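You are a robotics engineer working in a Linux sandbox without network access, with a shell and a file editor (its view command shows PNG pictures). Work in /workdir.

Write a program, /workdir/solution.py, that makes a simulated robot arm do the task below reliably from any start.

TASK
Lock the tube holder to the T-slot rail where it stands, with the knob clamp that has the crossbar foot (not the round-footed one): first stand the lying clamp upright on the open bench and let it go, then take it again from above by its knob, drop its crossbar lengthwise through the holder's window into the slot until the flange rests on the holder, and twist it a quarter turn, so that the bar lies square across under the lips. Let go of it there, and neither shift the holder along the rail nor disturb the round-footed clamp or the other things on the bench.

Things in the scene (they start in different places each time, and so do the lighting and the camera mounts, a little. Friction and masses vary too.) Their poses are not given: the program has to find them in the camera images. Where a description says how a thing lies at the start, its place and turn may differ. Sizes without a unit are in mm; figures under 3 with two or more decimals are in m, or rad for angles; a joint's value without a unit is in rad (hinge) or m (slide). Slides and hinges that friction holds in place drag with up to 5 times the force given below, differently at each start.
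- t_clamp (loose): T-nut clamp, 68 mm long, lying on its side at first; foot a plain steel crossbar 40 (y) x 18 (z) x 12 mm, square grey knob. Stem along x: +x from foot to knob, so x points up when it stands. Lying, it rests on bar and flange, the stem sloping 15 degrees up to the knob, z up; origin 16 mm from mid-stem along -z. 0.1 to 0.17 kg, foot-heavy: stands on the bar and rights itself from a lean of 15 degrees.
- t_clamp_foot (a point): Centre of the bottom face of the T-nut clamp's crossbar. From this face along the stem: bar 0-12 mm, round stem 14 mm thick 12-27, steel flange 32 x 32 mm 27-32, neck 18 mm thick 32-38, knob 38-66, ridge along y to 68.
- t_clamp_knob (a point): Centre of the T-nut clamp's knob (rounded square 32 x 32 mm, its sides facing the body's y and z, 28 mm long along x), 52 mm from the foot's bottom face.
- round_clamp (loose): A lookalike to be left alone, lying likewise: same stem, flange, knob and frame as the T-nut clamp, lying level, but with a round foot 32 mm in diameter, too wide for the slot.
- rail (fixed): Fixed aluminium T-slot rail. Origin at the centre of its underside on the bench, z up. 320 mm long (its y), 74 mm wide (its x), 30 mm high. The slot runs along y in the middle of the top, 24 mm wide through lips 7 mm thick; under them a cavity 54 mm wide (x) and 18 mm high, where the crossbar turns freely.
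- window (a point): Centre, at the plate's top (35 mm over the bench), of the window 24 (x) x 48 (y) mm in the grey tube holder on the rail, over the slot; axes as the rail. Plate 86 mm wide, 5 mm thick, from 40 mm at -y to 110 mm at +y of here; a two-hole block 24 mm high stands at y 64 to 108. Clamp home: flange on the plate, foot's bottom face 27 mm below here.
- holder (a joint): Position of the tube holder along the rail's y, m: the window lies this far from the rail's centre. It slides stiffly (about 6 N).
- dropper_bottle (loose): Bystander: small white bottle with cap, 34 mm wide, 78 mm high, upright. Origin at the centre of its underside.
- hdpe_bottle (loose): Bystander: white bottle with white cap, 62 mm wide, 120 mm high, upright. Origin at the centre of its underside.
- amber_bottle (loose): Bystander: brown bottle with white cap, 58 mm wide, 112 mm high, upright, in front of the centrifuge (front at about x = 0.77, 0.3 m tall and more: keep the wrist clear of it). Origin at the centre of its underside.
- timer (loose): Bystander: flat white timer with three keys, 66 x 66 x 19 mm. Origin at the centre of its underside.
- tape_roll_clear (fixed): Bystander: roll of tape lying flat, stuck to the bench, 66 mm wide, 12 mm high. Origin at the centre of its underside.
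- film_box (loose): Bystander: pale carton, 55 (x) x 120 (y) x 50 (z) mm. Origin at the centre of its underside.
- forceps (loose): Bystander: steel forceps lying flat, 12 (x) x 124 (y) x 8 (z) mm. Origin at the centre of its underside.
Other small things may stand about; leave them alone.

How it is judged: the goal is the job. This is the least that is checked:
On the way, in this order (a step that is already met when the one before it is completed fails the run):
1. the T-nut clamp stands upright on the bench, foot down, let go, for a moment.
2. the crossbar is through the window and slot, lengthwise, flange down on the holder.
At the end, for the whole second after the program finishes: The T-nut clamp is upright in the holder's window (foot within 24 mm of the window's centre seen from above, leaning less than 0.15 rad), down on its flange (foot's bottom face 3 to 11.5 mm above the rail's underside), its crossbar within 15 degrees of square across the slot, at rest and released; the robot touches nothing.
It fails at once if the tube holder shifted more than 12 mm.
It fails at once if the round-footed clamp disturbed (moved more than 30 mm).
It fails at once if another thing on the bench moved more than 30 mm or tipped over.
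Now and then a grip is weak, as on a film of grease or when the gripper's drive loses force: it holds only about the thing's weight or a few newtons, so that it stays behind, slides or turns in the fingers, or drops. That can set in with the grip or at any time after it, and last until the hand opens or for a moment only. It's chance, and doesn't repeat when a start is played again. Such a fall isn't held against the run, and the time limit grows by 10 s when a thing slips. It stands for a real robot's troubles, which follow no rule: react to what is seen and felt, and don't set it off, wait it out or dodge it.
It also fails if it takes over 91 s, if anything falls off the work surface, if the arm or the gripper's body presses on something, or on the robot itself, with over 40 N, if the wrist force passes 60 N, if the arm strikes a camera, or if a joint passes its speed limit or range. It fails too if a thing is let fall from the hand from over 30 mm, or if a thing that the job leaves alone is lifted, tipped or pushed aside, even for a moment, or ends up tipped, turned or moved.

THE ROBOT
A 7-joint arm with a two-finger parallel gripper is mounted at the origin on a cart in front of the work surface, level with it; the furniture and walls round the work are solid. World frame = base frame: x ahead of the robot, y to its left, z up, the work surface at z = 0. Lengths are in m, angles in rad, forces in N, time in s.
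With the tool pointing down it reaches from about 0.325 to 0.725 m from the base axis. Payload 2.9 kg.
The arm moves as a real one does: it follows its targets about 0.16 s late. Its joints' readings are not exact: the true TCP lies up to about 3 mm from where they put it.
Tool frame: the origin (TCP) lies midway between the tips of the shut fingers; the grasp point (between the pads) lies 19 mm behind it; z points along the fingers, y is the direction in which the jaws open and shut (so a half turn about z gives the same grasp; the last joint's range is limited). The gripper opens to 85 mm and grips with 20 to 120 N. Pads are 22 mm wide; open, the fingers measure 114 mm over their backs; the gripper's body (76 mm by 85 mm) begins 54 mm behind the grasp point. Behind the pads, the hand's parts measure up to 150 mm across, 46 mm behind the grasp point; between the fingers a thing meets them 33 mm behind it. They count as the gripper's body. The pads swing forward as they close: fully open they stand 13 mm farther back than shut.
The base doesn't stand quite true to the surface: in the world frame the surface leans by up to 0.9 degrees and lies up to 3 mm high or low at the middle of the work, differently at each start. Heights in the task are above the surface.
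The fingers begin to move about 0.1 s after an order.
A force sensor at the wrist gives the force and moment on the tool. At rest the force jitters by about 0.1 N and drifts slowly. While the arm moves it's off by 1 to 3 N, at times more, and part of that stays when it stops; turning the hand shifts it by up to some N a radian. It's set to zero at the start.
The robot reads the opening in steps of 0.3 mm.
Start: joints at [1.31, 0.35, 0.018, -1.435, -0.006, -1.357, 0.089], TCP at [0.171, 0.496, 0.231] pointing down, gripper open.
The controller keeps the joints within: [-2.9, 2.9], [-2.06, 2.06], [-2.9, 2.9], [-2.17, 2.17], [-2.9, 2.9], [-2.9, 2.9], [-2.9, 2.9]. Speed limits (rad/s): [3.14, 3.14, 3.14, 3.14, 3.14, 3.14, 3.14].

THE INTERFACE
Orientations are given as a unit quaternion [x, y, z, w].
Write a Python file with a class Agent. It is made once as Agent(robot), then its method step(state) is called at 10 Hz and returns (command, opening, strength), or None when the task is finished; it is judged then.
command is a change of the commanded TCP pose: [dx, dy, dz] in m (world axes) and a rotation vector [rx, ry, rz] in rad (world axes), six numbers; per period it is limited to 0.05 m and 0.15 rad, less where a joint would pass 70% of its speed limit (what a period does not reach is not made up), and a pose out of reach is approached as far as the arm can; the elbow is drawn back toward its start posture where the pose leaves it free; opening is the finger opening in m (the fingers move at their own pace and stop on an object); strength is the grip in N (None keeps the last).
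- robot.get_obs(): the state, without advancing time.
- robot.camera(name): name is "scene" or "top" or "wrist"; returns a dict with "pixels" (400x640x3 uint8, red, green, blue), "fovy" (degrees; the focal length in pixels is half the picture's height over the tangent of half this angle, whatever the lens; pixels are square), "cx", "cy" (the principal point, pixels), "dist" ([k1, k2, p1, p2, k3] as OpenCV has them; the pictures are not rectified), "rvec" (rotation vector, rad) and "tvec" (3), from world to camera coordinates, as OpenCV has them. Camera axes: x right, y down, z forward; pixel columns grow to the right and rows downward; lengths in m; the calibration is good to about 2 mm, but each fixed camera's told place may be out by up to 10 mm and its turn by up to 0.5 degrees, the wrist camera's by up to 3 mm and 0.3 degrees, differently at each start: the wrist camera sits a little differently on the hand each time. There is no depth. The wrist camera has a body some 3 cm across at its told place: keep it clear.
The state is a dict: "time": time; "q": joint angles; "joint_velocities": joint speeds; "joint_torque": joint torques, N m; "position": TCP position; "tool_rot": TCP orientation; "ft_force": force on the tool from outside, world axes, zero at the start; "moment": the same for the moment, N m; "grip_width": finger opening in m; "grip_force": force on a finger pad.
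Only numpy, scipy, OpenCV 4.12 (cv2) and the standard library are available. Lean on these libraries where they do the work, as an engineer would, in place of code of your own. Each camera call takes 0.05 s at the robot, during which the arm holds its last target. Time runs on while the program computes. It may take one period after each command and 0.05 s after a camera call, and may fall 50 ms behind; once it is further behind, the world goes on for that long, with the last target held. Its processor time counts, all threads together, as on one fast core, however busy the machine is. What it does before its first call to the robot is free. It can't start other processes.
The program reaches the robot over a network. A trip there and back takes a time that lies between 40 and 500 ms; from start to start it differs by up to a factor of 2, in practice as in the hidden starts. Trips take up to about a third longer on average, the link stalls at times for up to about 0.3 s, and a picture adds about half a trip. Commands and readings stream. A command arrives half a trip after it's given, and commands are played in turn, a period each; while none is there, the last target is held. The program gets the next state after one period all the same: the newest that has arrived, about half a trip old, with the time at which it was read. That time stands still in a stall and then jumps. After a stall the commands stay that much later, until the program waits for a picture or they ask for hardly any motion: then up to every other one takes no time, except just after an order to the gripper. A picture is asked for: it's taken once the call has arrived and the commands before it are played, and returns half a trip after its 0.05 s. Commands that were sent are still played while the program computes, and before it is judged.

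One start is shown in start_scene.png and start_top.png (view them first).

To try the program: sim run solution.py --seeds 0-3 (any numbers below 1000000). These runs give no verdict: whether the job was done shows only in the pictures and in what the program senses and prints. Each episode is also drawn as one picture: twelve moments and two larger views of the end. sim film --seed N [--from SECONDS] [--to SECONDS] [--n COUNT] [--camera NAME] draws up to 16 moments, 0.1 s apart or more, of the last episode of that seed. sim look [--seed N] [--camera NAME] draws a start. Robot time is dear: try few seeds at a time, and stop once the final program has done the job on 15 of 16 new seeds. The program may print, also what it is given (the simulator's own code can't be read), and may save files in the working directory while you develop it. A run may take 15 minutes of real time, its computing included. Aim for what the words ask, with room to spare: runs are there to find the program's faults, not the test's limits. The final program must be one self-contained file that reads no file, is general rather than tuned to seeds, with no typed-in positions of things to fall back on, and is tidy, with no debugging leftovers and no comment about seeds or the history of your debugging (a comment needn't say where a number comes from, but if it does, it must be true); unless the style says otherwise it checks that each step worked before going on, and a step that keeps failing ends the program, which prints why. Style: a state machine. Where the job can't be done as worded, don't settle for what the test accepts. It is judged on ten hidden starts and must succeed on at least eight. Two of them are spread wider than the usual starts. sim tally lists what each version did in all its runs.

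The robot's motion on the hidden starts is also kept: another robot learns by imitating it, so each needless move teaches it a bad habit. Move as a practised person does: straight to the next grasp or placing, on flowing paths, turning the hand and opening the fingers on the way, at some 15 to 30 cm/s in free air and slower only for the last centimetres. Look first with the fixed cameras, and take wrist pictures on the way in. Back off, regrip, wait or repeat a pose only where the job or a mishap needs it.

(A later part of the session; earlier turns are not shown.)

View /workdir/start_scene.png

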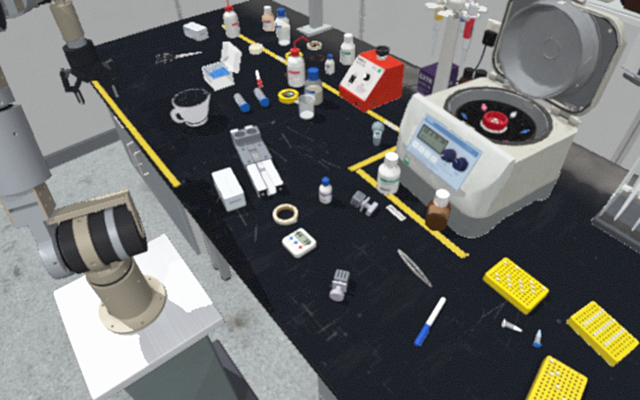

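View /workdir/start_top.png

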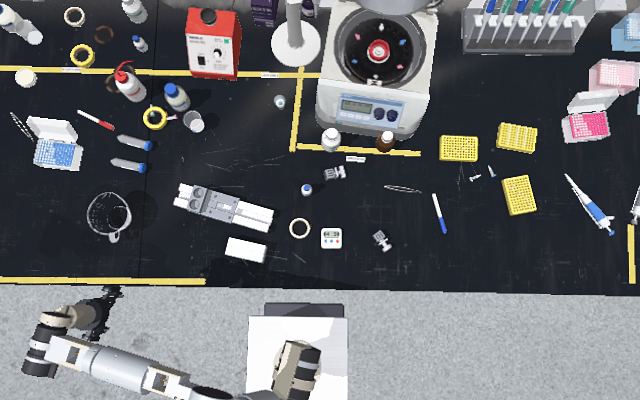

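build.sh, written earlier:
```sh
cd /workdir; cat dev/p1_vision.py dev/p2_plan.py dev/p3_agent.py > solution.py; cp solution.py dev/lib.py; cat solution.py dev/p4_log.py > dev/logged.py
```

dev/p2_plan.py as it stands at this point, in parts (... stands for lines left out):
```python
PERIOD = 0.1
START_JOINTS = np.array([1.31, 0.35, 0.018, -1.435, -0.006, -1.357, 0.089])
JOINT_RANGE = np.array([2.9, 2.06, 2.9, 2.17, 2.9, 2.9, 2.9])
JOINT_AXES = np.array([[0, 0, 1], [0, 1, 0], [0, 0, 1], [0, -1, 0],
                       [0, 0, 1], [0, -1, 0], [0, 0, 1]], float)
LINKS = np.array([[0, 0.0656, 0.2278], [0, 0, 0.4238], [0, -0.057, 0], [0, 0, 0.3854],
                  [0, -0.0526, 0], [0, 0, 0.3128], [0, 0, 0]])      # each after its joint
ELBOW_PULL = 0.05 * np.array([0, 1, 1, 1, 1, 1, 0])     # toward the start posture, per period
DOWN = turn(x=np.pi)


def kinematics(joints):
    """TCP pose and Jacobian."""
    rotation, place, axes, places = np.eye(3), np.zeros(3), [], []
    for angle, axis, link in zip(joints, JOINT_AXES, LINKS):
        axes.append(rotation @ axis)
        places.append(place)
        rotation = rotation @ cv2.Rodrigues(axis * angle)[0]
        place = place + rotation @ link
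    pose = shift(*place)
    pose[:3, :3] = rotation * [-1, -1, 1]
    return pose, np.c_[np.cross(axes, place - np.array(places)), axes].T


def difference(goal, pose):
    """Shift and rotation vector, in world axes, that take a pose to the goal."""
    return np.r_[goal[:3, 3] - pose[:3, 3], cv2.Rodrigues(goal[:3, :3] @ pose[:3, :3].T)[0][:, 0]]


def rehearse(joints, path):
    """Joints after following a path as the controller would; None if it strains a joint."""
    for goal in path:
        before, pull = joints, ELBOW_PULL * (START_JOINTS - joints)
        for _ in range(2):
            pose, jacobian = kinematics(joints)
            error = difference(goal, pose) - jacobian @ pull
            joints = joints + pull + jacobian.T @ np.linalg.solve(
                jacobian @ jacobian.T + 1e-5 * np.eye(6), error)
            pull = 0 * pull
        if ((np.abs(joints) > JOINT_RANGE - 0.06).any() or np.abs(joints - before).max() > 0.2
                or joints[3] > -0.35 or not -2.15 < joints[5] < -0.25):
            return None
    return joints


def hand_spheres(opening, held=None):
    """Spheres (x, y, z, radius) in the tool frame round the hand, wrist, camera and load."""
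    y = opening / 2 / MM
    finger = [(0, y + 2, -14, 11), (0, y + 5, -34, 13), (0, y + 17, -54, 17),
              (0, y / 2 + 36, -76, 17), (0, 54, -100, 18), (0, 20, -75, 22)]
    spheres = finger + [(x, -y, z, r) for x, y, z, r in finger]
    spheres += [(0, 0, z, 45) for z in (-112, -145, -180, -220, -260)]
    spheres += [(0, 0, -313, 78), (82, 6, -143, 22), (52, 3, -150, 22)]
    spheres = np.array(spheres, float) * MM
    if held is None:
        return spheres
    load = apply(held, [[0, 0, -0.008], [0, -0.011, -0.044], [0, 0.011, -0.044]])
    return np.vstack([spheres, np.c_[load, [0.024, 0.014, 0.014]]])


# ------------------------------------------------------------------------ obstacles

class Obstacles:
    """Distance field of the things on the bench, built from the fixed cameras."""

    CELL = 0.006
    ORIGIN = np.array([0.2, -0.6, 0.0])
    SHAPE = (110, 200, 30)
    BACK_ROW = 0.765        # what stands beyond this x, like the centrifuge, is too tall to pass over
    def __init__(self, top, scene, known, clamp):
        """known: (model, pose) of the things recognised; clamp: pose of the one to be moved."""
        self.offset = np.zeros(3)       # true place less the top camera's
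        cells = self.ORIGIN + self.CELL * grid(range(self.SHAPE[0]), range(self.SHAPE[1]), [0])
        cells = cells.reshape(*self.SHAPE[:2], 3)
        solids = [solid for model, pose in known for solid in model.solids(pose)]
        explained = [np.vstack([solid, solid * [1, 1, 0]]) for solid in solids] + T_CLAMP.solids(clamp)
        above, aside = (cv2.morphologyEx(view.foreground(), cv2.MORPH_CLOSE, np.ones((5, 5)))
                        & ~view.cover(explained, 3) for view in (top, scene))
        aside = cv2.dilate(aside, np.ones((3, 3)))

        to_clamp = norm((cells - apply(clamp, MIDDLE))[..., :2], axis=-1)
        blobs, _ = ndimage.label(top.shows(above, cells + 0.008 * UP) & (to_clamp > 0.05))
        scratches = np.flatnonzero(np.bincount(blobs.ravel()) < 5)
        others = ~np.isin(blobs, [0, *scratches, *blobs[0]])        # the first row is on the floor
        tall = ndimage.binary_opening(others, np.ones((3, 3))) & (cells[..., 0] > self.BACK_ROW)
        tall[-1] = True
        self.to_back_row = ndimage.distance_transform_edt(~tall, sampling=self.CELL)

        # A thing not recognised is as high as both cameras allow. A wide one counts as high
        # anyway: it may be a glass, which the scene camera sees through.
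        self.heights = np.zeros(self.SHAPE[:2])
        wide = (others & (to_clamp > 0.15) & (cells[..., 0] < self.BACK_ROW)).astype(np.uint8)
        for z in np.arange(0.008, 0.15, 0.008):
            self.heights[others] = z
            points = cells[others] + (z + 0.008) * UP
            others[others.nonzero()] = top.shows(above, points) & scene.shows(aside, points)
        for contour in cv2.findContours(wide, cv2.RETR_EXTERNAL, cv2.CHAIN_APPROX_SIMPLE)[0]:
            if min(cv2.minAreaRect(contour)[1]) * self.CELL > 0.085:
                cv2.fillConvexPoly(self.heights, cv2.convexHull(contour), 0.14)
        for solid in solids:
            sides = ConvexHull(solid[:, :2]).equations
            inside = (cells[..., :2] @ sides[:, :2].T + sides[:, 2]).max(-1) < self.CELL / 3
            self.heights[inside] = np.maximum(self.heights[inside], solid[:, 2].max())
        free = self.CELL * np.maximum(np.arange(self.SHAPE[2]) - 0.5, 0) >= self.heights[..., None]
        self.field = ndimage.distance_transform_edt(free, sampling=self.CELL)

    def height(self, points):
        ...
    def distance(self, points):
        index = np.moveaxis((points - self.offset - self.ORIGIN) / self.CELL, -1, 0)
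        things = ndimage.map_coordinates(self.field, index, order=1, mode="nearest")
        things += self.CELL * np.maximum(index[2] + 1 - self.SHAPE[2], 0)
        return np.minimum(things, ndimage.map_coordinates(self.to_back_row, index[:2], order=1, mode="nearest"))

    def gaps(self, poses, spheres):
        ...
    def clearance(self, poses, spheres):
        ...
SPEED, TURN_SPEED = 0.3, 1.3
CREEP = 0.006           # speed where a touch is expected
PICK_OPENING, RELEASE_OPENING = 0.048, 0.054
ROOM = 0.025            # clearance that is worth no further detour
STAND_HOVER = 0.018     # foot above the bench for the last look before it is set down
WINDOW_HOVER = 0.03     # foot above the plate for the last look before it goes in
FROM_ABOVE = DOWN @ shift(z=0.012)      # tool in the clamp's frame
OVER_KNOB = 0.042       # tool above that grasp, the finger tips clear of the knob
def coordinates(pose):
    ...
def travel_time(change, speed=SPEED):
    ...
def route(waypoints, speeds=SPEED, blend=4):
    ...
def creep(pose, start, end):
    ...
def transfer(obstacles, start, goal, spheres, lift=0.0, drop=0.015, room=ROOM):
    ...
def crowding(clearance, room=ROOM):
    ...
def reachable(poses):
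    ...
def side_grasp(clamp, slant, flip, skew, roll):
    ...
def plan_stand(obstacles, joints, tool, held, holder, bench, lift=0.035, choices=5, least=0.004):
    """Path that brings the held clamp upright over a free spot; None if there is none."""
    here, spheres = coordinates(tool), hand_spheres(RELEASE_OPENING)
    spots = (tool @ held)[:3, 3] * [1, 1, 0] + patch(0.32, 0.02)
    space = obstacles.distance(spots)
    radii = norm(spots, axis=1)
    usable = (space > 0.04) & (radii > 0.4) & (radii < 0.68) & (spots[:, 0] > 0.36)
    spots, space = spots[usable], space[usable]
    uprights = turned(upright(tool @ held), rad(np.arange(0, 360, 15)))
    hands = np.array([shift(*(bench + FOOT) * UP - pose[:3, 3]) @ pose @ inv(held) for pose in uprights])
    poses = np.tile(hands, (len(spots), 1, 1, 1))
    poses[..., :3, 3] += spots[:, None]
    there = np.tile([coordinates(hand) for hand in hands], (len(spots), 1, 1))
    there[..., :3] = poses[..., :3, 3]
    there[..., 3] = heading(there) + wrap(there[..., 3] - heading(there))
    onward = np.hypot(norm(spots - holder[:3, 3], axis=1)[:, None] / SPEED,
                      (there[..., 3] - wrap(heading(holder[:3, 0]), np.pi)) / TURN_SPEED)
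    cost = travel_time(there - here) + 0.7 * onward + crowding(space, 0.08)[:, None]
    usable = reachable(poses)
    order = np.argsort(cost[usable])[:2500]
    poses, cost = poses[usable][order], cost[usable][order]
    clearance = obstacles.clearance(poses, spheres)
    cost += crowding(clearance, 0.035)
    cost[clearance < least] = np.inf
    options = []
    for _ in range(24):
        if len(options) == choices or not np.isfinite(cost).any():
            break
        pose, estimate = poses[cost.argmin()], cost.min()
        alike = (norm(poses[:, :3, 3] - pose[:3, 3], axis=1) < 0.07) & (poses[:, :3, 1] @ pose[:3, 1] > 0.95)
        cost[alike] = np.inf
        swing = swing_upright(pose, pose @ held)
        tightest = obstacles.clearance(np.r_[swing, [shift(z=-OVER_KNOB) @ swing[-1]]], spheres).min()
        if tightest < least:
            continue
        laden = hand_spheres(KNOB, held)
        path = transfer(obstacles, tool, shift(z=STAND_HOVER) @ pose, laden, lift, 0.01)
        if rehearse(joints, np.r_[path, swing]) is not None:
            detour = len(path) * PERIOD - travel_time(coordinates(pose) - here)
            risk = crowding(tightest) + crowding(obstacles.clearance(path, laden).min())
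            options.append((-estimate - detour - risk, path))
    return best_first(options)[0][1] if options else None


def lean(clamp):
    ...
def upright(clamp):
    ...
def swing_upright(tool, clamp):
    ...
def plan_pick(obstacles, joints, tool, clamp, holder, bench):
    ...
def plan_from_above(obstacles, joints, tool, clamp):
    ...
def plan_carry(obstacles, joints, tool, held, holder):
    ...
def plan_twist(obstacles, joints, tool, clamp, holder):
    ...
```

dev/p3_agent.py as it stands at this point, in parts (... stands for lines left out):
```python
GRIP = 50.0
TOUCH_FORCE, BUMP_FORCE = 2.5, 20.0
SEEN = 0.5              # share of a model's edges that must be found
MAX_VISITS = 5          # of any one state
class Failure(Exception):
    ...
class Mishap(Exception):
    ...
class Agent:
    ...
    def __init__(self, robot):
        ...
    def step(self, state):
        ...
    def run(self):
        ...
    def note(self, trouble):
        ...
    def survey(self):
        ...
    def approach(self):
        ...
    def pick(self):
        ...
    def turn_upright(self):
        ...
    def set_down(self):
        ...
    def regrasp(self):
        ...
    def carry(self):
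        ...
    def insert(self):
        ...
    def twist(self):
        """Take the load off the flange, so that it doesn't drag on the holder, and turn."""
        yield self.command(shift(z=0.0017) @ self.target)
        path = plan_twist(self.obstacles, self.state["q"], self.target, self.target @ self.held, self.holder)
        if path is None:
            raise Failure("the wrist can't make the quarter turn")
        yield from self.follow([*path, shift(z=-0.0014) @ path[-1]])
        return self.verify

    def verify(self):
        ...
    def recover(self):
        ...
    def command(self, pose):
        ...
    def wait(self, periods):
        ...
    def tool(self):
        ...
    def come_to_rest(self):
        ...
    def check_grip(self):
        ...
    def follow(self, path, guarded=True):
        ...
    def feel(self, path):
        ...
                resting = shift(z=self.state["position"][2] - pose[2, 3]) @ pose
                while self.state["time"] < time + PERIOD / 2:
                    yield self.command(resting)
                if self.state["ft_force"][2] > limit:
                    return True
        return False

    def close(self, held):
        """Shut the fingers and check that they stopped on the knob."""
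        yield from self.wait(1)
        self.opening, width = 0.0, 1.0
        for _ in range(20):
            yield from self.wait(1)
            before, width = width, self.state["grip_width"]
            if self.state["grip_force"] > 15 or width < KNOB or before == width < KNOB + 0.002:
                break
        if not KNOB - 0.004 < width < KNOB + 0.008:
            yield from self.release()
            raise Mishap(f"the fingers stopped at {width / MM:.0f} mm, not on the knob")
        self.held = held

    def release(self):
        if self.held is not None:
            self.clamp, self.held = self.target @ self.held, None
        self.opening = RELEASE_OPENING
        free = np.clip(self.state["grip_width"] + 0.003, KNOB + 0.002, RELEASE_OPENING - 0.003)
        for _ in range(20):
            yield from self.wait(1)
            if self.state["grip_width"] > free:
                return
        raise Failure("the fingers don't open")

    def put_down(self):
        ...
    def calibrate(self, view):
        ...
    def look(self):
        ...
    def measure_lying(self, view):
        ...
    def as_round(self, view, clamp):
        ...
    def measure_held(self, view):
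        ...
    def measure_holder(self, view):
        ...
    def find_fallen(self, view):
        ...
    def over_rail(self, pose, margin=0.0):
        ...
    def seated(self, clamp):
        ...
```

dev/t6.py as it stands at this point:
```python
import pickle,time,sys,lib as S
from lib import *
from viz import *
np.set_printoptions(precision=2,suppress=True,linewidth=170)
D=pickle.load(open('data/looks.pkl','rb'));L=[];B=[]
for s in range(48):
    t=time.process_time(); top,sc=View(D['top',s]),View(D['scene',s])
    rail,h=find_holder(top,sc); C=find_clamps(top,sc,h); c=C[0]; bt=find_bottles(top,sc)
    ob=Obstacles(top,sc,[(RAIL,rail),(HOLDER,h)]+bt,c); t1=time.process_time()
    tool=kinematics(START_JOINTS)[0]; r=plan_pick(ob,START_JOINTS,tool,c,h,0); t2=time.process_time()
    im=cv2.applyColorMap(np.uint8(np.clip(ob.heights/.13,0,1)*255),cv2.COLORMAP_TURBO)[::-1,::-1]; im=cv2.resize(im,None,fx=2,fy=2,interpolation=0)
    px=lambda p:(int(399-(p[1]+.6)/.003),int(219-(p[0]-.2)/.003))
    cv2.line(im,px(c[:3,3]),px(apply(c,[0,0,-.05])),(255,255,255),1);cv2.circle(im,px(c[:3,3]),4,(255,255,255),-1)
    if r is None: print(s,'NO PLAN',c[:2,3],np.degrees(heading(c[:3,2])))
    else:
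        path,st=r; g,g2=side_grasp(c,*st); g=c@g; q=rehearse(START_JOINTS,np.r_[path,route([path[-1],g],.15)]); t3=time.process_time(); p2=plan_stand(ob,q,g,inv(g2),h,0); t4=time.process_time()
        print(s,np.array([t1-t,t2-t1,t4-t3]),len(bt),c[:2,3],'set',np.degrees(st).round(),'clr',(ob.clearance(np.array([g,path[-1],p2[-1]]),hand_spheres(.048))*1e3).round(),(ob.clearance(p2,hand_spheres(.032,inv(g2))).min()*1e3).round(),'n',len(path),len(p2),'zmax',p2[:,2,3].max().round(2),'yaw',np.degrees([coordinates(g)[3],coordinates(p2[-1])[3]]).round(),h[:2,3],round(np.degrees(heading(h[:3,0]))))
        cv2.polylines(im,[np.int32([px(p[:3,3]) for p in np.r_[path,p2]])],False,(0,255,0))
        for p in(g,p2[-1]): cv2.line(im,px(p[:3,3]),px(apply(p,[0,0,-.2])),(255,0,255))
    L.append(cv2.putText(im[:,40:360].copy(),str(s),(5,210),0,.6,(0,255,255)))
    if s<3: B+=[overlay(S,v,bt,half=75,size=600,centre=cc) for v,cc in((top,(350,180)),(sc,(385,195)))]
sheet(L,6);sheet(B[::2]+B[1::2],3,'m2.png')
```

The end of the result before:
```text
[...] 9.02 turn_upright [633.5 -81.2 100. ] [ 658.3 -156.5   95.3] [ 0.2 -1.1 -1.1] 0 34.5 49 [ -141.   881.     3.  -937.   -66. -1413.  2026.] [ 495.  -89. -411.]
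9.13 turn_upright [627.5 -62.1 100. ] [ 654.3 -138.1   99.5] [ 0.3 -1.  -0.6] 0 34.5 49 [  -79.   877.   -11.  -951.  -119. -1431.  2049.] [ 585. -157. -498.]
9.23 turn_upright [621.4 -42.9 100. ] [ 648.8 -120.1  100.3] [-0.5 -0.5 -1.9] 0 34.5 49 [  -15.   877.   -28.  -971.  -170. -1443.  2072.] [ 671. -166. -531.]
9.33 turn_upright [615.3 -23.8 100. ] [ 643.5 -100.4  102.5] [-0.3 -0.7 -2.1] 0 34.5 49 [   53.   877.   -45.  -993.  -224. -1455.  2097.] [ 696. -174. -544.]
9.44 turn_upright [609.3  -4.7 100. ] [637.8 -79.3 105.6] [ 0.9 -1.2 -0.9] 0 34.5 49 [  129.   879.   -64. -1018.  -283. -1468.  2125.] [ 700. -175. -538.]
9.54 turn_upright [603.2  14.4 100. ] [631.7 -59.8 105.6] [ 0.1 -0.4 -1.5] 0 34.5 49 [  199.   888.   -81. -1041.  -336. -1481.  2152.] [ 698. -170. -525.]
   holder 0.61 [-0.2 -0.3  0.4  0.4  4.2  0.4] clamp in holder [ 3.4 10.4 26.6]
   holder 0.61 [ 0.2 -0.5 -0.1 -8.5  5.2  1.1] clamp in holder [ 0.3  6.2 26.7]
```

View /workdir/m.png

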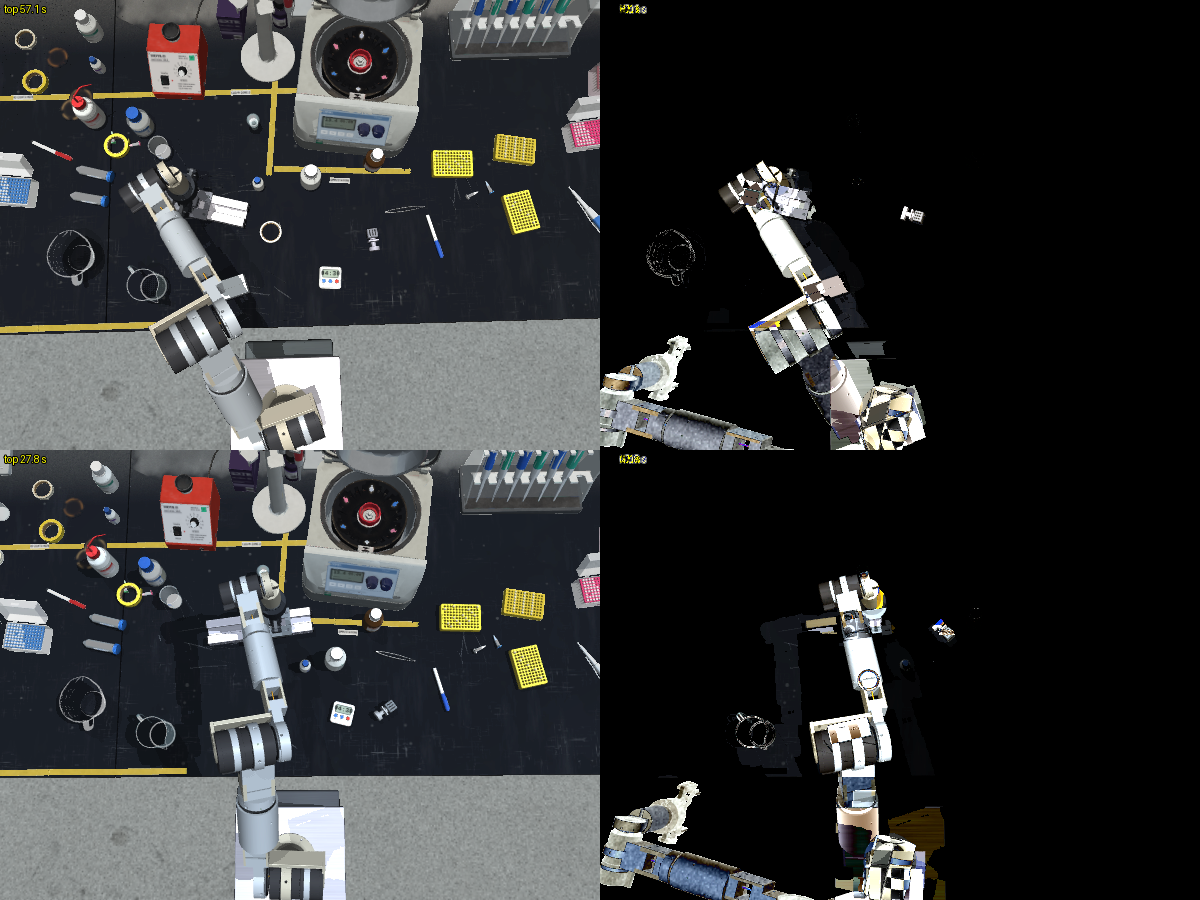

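```bash
cd /workdir; for s in 4 33; do a=$(sim film --seed $s --n 16 --camera top | awk '{print $2}'); cp $a /tmp/f$s.png; done; a=$(sim film --seed 33 --from 10 --to 13 --n 4 --camera scene | awk '{print $2}'); cp $a /tmp/g.png;a=$(sim film --seed 33 --from 10 --to 13 --n 4 --camera top | awk '{print $2}'); cp $a /tmp/h.png; python3 - <<'E'
import cv2,numpy as np
for s,(x,y) in((4,(35,128)),(33,(77,141))):
    I=cv2.imread(f'/tmp/f{s}.png');h,w=I.shape[0]//4,I.shape[1]//4;print(I.shape)
    F=[I[r*h:(r+1)*h,c*w:(c+1)*w][y-14:y+14,x-14:x+14].astype(int) for r in range(4) for c in range(4)]
    print([int(np.abs(f-F[0]).sum()/100) for f in F]);print([int(np.abs(f-F[-1]).sum()/100) for f in F])
cv2.imwrite('m.png',np.vstack([cv2.imread('/tmp/g.png'),cv2.imread('/tmp/h.png')]))
E
```

View /workdir/m.png

```text
(900, 1200, 3)
[0, 0, 0, 0, 0, 0, 0, 0, 0, 0, 0, 276, 130, 130, 130, 130]
[130, 130, 130, 130, 130, 130, 130, 130, 130, 130, 130, 319, 0, 0, 0, 0]
(900, 1200, 3)
[0, 0, 358, 45, 27, 68, 1233, 1149, 552, 175, 211, 186, 190, 190, 177, 183]
[183, 183, 515, 154, 182, 131, 1270, 1163, 482, 73, 60, 3, 6, 6, 11, 0]
```

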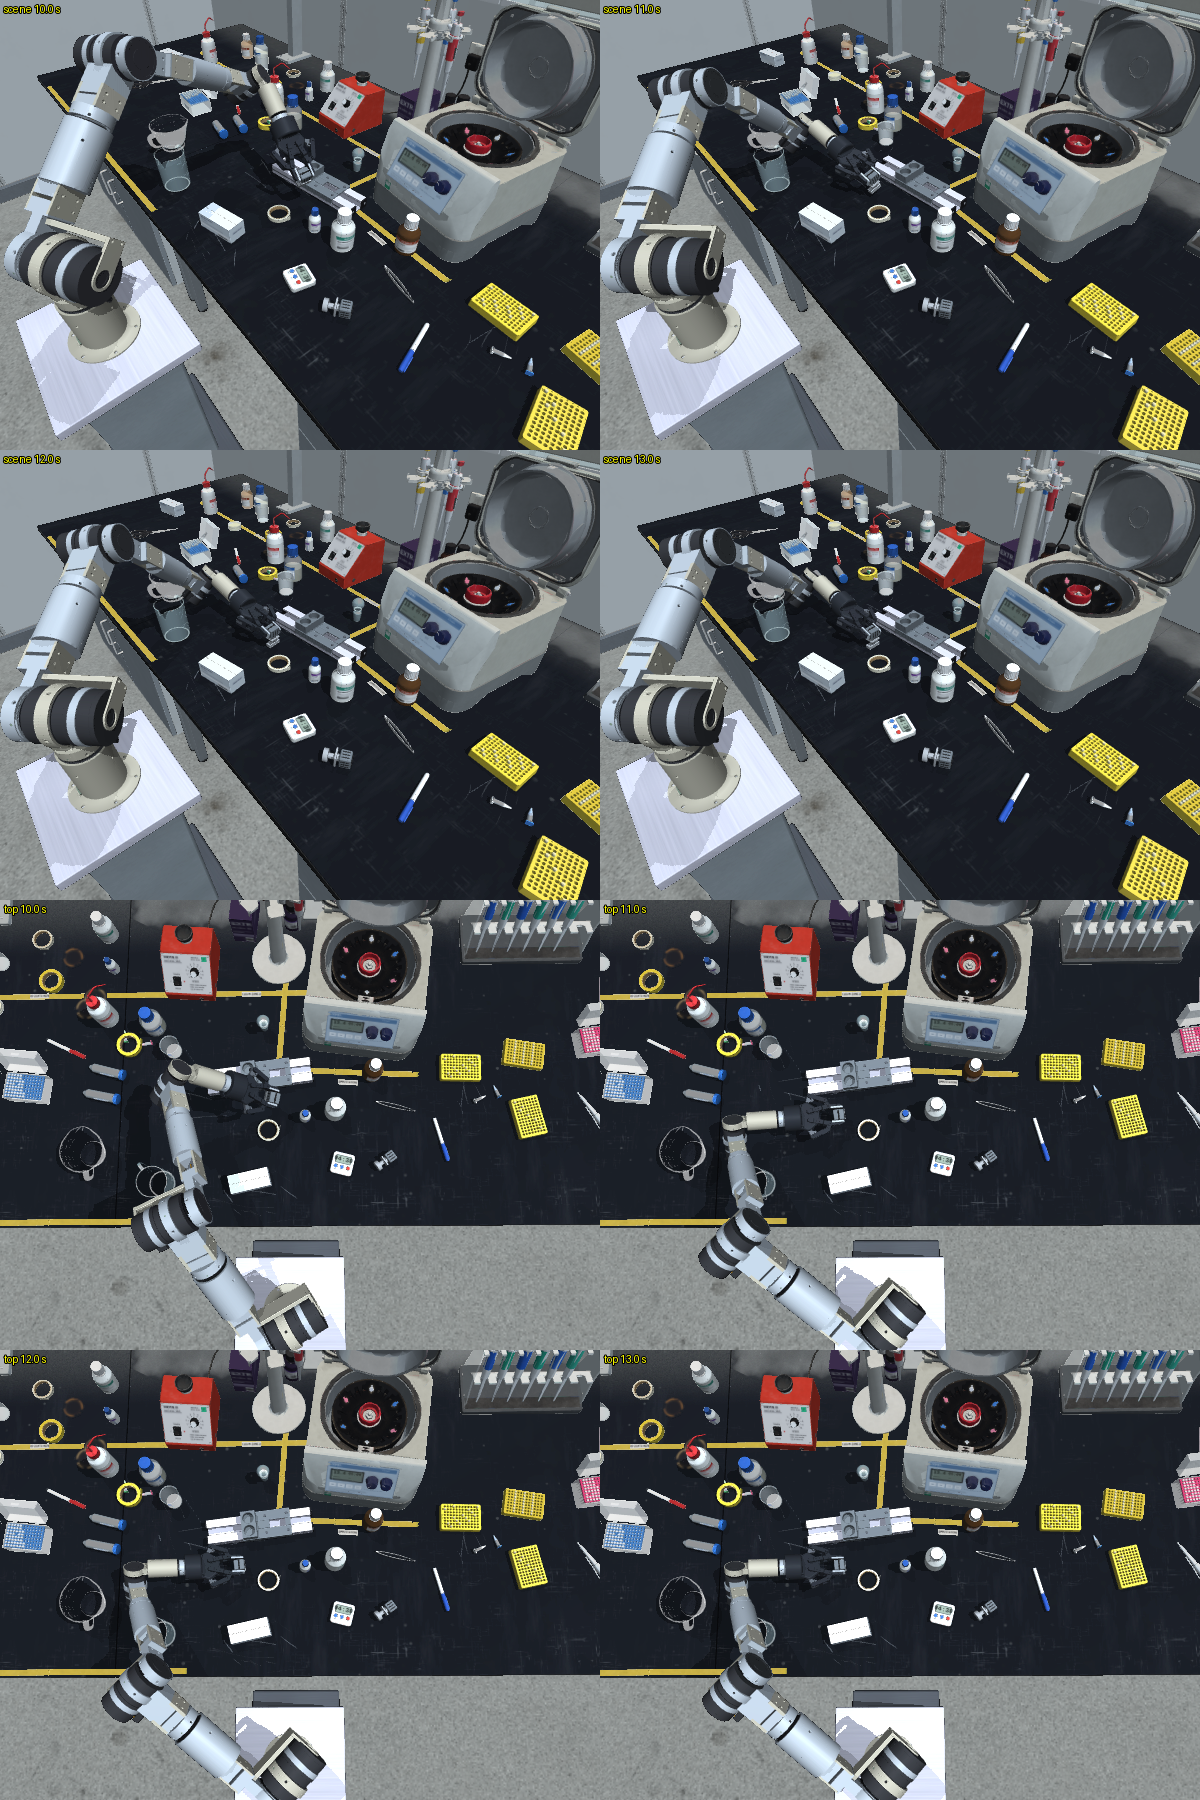

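```bash
cd /workdir; python3 - <<'E'
import re
def rep(a,b):
    global s
    assert a in s,a
    s=s.replace(a,b)
s=open('dev/p2_plan.py').read()
rep('"""TCP pose and Jacobian."""','"""TCP pose, Jacobian, and a point on each joint\'s axis."""')
rep("place - np.array(places)), axes].T","place - np.array(places)), axes].T, places")
a=s.index("def rehearse");b=s.index("def hand_spheres")
s=s[:a]+'''def rehearse(obstacles, joints, path):
    """Joints after following a path as the controller would.

    None if that strains a joint or brings the forearm near something.
    """
    forearm = []
    for goal in path:
        before = joints
        for pull in (ELBOW_PULL * (START_JOINTS - joints), np.zeros(7)):
            pose, jacobian, places = kinematics(joints)
            error = difference(goal, pose) - jacobian @ pull
            joints = joints + pull + jacobian.T @ np.linalg.solve(
                jacobian @ jacobian.T + 1e-5 * np.eye(6), error)
        if ((np.abs(joints) > JOINT_RANGE - 0.06).any() or np.abs(joints - before).max() > 0.2
                or joints[3] > -0.35 or not -2.15 < joints[5] < -0.25):
            return None
        forearm.append(np.linspace(places[3], places[4], 9))
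    return joints if obstacles.distance(np.array(forearm)).min() > FOREARM_ROOM else None


'''+s[b:]
rep("DOWN = turn(x=np.pi)","FOREARM_ROOM = 0.105    # round its axis\nDOWN = turn(x=np.pi)")
rep("rehearse(joints,","rehearse(obstacles, joints,")
rep("np.r_[path, swing])","[*path, *[pose] * 12, *swing])")
rep("[0.2, -0.6, 0.0]","[0.2, -0.75, 0.0]");rep("(110, 200, 30)","(110, 250, 32)");rep("cv2.convexHull(contour), 0.14","cv2.convexHull(contour), 0.16")
rep('''        things += self.CELL * np.maximum(index[2] + 1 - self.SHAPE[2], 0)
''','''        over = self.CELL * np.maximum(index[2] + 1 - self.SHAPE[2], 0)     # above the grid
        headroom = self.CELL * (self.SHAPE[2] - 1) - self.GLASS
        things = np.sqrt(things ** 2 + 2 * over * headroom + over ** 2)
''')
rep("cv2.convexHull(contour), 0.16","cv2.convexHull(contour), self.GLASS");rep("    BACK_ROW =","    GLASS = 0.16            # height assumed for a glass\n    BACK_ROW =")
open('dev/p2_plan.py','w').write(s)
s=open('dev/p3_agent.py').read()
rep('''        """Take the load off the flange, so that it doesn't drag on the holder, and turn."""
        yield self.command(shift(z=0.0017) @ self.target)
''','''        """Turn the crossbar square, with the load taken off the flange so that it doesn't drag."""
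''')
rep('''        yield from self.follow([*path, shift(z=-0.0014) @ path[-1]])
''','''        yield from self.follow(self.unloaded([self.target, self.target, *path]))
''')
rep('''    def close(self''','''    def unloaded(self, path):
        """The path raised a little: more at first, as joint friction keeps the load pressed down."""
        pressed = True
        for period, pose in enumerate(path):
            pressed &= period < 8 and self.state["ft_force"][2] > 1.5
            yield shift(z=0.005 if pressed else 0.001) @ pose
        yield path[-1]

    def close(self''')
rep('''free = np.clip(self.state["grip_width"] + 0.003, KNOB + 0.002, RELEASE_OPENING - 0.003)''','''free = np.clip(self.state["grip_width"] + 0.003, KNOB + 0.002, KNOB + 0.012)''')
rep("2.5, 20.0","2.2, 20.0")
open('dev/p3_agent.py','w').write(s)
s=open('dev/t6.py').read();rep("rehearse(START","rehearse(ob,START");rep("399-(p[1]+.6)","499-(p[1]+.75)");rep("im[:,40:360]","im[:,:480]");rep("sheet(L,6)","sheet(L[:36],4)");open('dev/t6.py','w').write(s)
E
sh dev/build.sh; python3 - <<'E'
import sys,pickle;sys.path.insert(0,'/workdir/dev')
from lib import *
np.set_printoptions(precision=3,suppress=True,linewidth=170)
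for f in('data/old/r1703049.pkl','data/r1852360.pkl','data/r1847173.pkl'):
    D=pickle.load(open(f,'rb'));top,sc=View(D['pics'][0]),View(D['pics'][1]);rail,h=find_holder(top,sc);c=find_clamps(top,sc,h)[0];ob=Obstacles(top,sc,[(RAIL,rail),(HOLDER,h)]+find_bottles(top,sc),c)
    F=np.array([np.linspace(*kinematics(l[0]['q'])[2][3:5],9) for l in D['log']]);d=ob.distance(F);i,j=np.unravel_index(d.argmin(),d.shape);print(d.min(),D['log'][i][0]['time'],j,F[i,j],D['log'][i][0]['q'])
    import lib;lib.FOREARM_ROOM=-1;print(rehearse(ob,START_JOINTS,[l[1] for l in D['log'][:i-3]]))
E
python3 dev/t6.py
```

View /workdir/m.png

```text
0.03579372889773967 13.3167 5 [0.394 0.391 0.169] [ 0.876  1.319 -0.29  -1.156 -0.845 -1.616  2.437]
[ 0.878  1.316 -0.292 -1.159 -0.841 -1.613  2.436]
0.048548242637889816 13.3333 5 [0.417 0.389 0.185] [ 0.818  1.299 -0.232 -1.085 -0.748 -1.712  2.244]
[ 0.82   1.296 -0.234 -1.086 -0.747 -1.712  2.241]
0.04274704397113785 40.975 5 [0.431 0.436 0.203] [ 0.852  1.372 -0.29  -0.779 -0.328 -2.079  2.534]
[ 0.845  1.357 -0.263 -0.789 -0.347 -2.081  2.547]
0 [0.51 0.14 0.14] 3 [ 0.52 -0.08] set [50.  0.  0.  0.] clr [28. 56. 56.] 36.0 n 29 19 zmax 0.07 yaw [116.  71.] [0.57 0.25] -17
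1 [0.47 0.15 0.11] 3 [ 0.5 -0.2] set [50.  0.  0.  0.] clr [20. 50. 49.] 27.0 n 36 19 zmax 0.07 yaw [120.  90.] [0.51 0.21] 15
2 [0.44 0.11 0.12] 3 [ 0.51 -0.25] set [ 50. 180.   0.   0.] clr [32. 50. 51.] 14.0 n 36 21 zmax 0.07 yaw [-16.  -1.] [0.67 0.14] 13
3 [0.45 0.12 0.16] 3 [ 0.57 -0.19] set [ 50. 180.   0.   0.] clr [29. 49. 48.] 32.0 n 33 18 zmax 0.07 yaw [80. 65.] [0.64 0.04] 3
4 [0.48 0.12 0.1 ] 3 [ 0.56 -0.11] set [ 50. 180.   0.   0.] clr [52. 74. 40.] 40.0 n 31 19 zmax 0.07 yaw [70. 40.] [0.62 0.25] -15
5 [0.47 0.14 0.13] 3 [ 0.56 -0.3 ] set [ 50. 180.   0.   0.] clr [42. 66. 43.] 13.0 n 42 19 zmax 0.07 yaw [-20.  -5.] [0.55 0.18] -10
6 [0.43 0.12 0.09] 3 [ 0.51 -0.19] set [ 50. 180.   0.   0.] clr [45. 63. 48.] 35.0 n 34 19 zmax 0.07 yaw [94. 49.] [0.66 0.2 ] -5
7 [0.42 0.17 0.17] 3 [ 0.47 -0.19] set [55.  0.  0.  0.] clr [29. 44. 51.] 30.0 n 33 20 zmax 0.07 yaw [ 0. 30.] [0.64 0.06] -10
8 [0.46 0.13 0.13] 3 [ 0.55 -0.19] set [ 55. 180.   0.   0.] clr [56. 59. 56.] 23.0 n 34 25 zmax 0.1 yaw [130.  85.] [0.62 0.27] 10
9 [0.45 0.1  0.12] 3 [ 0.67 -0.09] set [70.  0.  0.  0.] clr [29. 44. 33.] 21.0 n 32 19 zmax 0.07 yaw [40. 70.] [0.55 0.23] -11
10 [0.48 0.13 0.12] 3 [ 0.5  -0.21] set [55.  0.  0.  0.] clr [29. 74. 49.] 29.0 n 35 19 zmax 0.07 yaw [76. 46.] [0.66 0.11] -13
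11 [0.46 0.11 0.13] 3 [ 0.5 -0.3] set [ 60. 180.   0.   0.] clr [27. 51. 34.] 28.0 n 38 22 zmax 0.07 yaw [-10. -85.] [0.6  0.07] -16
12 [0.44 0.12 0.11] 3 [ 0.53 -0.23] set [55.  0.  0.  0.] clr [28. 54. 43.] 28.0 n 37 19 zmax 0.07 yaw [20. 50.] [0.64 0.21] 7
13 [0.44 0.1  0.13] 3 [ 0.39 -0.2 ] set [70.  0.  0.  0.] clr [57. 73. 42.] 42.0 n 33 19 zmax 0.07 yaw [120.  90.] [0.71 0.11] 8
14 [0.44 0.11 0.09] 3 [ 0.53 -0.28] set [ 50. 180.   0.   0.] clr [ 58. 104.  38.] 35.0 n 36 19 zmax 0.07 yaw [14. 14.] [0.6  0.14] 12
15 [0.43 0.82 0.21] 3 [ 0.68 -0.16] set [ 60. 180. -12.  -6.] clr [20. 36. 41.] 19.0 n 36 41 zmax 0.16 yaw [108.  -9.] [0.55 0.12] -16
16 NO PLAN [ 0.6  -0.23] -40.00000000000002
17 [0.42 0.14 0.12] 3 [ 0.45 -0.22] set [50.  0.  0.  0.] clr [24. 50. 56.] 28.0 n 38 18 zmax 0.07 yaw [36. 51.] [ 0.63 -0.02] -5
18 [0.47 0.12 0.12] 3 [ 0.59 -0.13] set [50.  0.  0.  0.] clr [35. 56. 54.] 32.0 n 31 19 zmax 0.07 yaw [110.  65.] [0.55 0.06] -10
19 [0.44 0.17 0.21] 3 [ 0.54 -0.27] set [55.  0.  0.  0.] clr [27. 42. 55.] 29.0 n 39 21 zmax 0.07 yaw [-26. -86.] [0.6  0.08] -16
20 [0.43 0.12 0.09] 3 [ 0.41 -0.39] set [ 50. 180.   0.   0.] clr [39. 56. 40.] 40.0 n 43 19 zmax 0.07 yaw [100.  70.] [0.7  0.16] 1
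21 [0.46 0.12 0.17] 3 [ 0.64 -0.22] set [ 50. 180.   0.   0.] clr [35. 58. 36.] 33.0 n 36 20 zmax 0.07 yaw [30. 60.] [0.52 0.06] -15
22 [0.43 0.11 0.09] 3 [ 0.49 -0.2 ] set [50.  0.  0.  0.] clr [25. 33. 66.] 25.0 n 37 18 zmax 0.07 yaw [110.  80.] [0.63 0.11] 5
23 [0.44 0.24 0.24] 3 [ 0.37 -0.29] set [50.  0.  0.  0.] clr [ 58. 103.  65.] 59.0 n 43 21 zmax 0.07 yaw [-40. -85.] [0.6  0.29] -14
24 [0.45 0.12 0.16] 3 [ 0.56 -0.26] set [ 60. 180.   0.   0.] clr [25. 43. 37.] 27.0 n 37 18 zmax 0.07 yaw [60. 75.] [0.66 0.22] 0
25 [0.44 0.12 0.11] 3 [ 0.59 -0.22] set [50.  0.  0.  0.] clr [26. 52. 58.] 31.0 n 36 22 zmax 0.07 yaw [150.  75.] [0.64 0.16] -5
26 [0.44 0.16 0.17] 3 [ 0.51 -0.22] set [65.  0.  0.  0.] clr [26. 70. 55.] 28.0 n 34 22 zmax 0.07 yaw [10. 85.] [0.56 0.16] 7
27 [0.47 0.12 0.14] 3 [ 0.39 -0.35] set [ 55. 180.   0.   0.] clr [ 60. 117.  40.] 40.0 n 41 19 zmax 0.07 yaw [-20. -50.] [0.62 0.27] -6
28 [0.46 0.12 0.13] 3 [ 0.48 -0.11] set [ 60. 180.   0.   0.] clr [34. 57. 36.] 30.0 n 31 21 zmax 0.07 yaw [-10.  50.] [0.6 0.1] -17
29 [0.45 0.12 0.17] 3 [ 0.47 -0.18] set [ 50. 180.   0.   0.] clr [40. 57. 41.] 33.0 n 36 22 zmax 0.07 yaw [100.  25.] [0.64 0.07] -8
30 [0.45 1.66 0.28] 3 [ 0.6  -0.21] set [ 65.   0. -12.   3.] clr [23. 59. 35.] 24.0 n 39 19 zmax 0.07 yaw [-52. -95.] [0.61 0.13] 3
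31 [0.43 0.12 0.09] 3 [ 0.41 -0.31] set [50.  0.  0.  0.] clr [31. 52. 58.] 32.0 n 37 19 zmax 0.07 yaw [100.  70.] [0.67 0.21] -2
32 [0.44 0.13 0.2 ] 3 [ 0.6  -0.02] set [50.  0.  0.  0.] clr [15. 53. 37.] 19.0 n 30 18 zmax 0.07 yaw [56. 56.] [0.67 0.24] -7
33 NO PLAN [ 0.67 -0.18] -134.0
34 [0.48 0.13 0.19] 3 [ 0.49 -0.16] set [ 60. 180.   0.   0.] clr [24. 32. 32.] 22.0 n 36 23 zmax 0.08 yaw [134.  74.] [0.52 0.18] 5
35 [0.45 0.11 0.11] 3 [ 0.4  -0.31] set [ 50. 180.   0.   0.] clr [ 58. 103.  43.] 43.0 n 37 18 zmax 0.07 yaw [90. 60.] [0.63 0.03] 15
36 [0.42 0.11 0.09] 3 [ 0.43 -0.25] set [65.  0.  0.  0.] clr [26. 52. 55.] 27.0 n 37 19 zmax 0.07 yaw [96. 66.] [0.69 0.11] -4
37 [0.41 0.14 0.14] 3 [ 0.66 -0.07] set [50.  0.  0.  0.] clr [48. 64. 47.] 26.0 n 33 24 zmax 0.07 yaw [150.  60.] [0.54 0.12] 7
38 [0.44 0.13 0.13] 3 [ 0.38 -0.37] set [ 50. 180.   0.   0.] clr [52. 75. 41.] 41.0 n 42 18 zmax 0.07 yaw [56. 56.] [0.64 0.12] 4
39 [0.44 0.13 0.09] 3 [ 0.51 -0.29] set [50.  0.  0.  0.] clr [24. 64. 66.] 15.0 n 38 20 zmax 0.07 yaw [130.  85.] [0.65 0.2 ] -7
40 [0.43 0.17 0.15] 3 [ 0.39 -0.41] set [50.  0.  0.  0.] clr [26. 44. 59.] 31.0 n 40 21 zmax 0.07 yaw [-10.  35.] [0.65 0.12] -15
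41 [0.46 0.12 0.1 ] 3 [ 0.43 -0.27] set [50.  0.  0.  0.] clr [26. 69. 61.] 27.0 n 35 19 zmax 0.07 yaw [90. 60.] [0.59 0.17] 11
42 [0.44 0.13 0.13] 3 [ 0.56 -0.22] set [50.  0.  0.  0.] clr [24. 51. 47.] 25.0 n 35 19 zmax 0.07 yaw [80. 50.] [0.66 0.22] -8
43 [0.42 0.12 0.09] 3 [ 0.42 -0.22] set [ 50. 180.   0.   0.] clr [29. 52. 49.] 34.0 n 36 18 zmax 0.07 yaw [44. 44.] [0.51 0.2 ] 11
44 [0.43 0.11 0.13] 3 [ 0.66 -0.2 ] set [50.  0.  0.  0.] clr [24. 36. 37.] 21.0 n 35 19 zmax 0.07 yaw [94. 64.] [0.59 0.15] 16
45 [0.45 0.12 0.14] 3 [ 0.59 -0.08] set [ 50. 180.  12.   0.] clr [17. 38. 48.] 22.0 n 34 20 zmax 0.07 yaw [122.  77.] [0.67 0.06] 10
46 [0.46 0.11 0.13] 3 [ 0.59 -0.22] set [75.  0.  0.  0.] clr [25. 39. 51.] 15.0 n 35 23 zmax 0.08 yaw [20. 50.] [0.56 0.06] 4
47 [0.44 0.15 0.14] 3 [ 0.54 -0.25] set [60.  0.  0.  0.] clr [27. 37. 61.] 18.0 n 39 19 zmax 0.07 yaw [86. 56.] [0.6  0.32] -14
```

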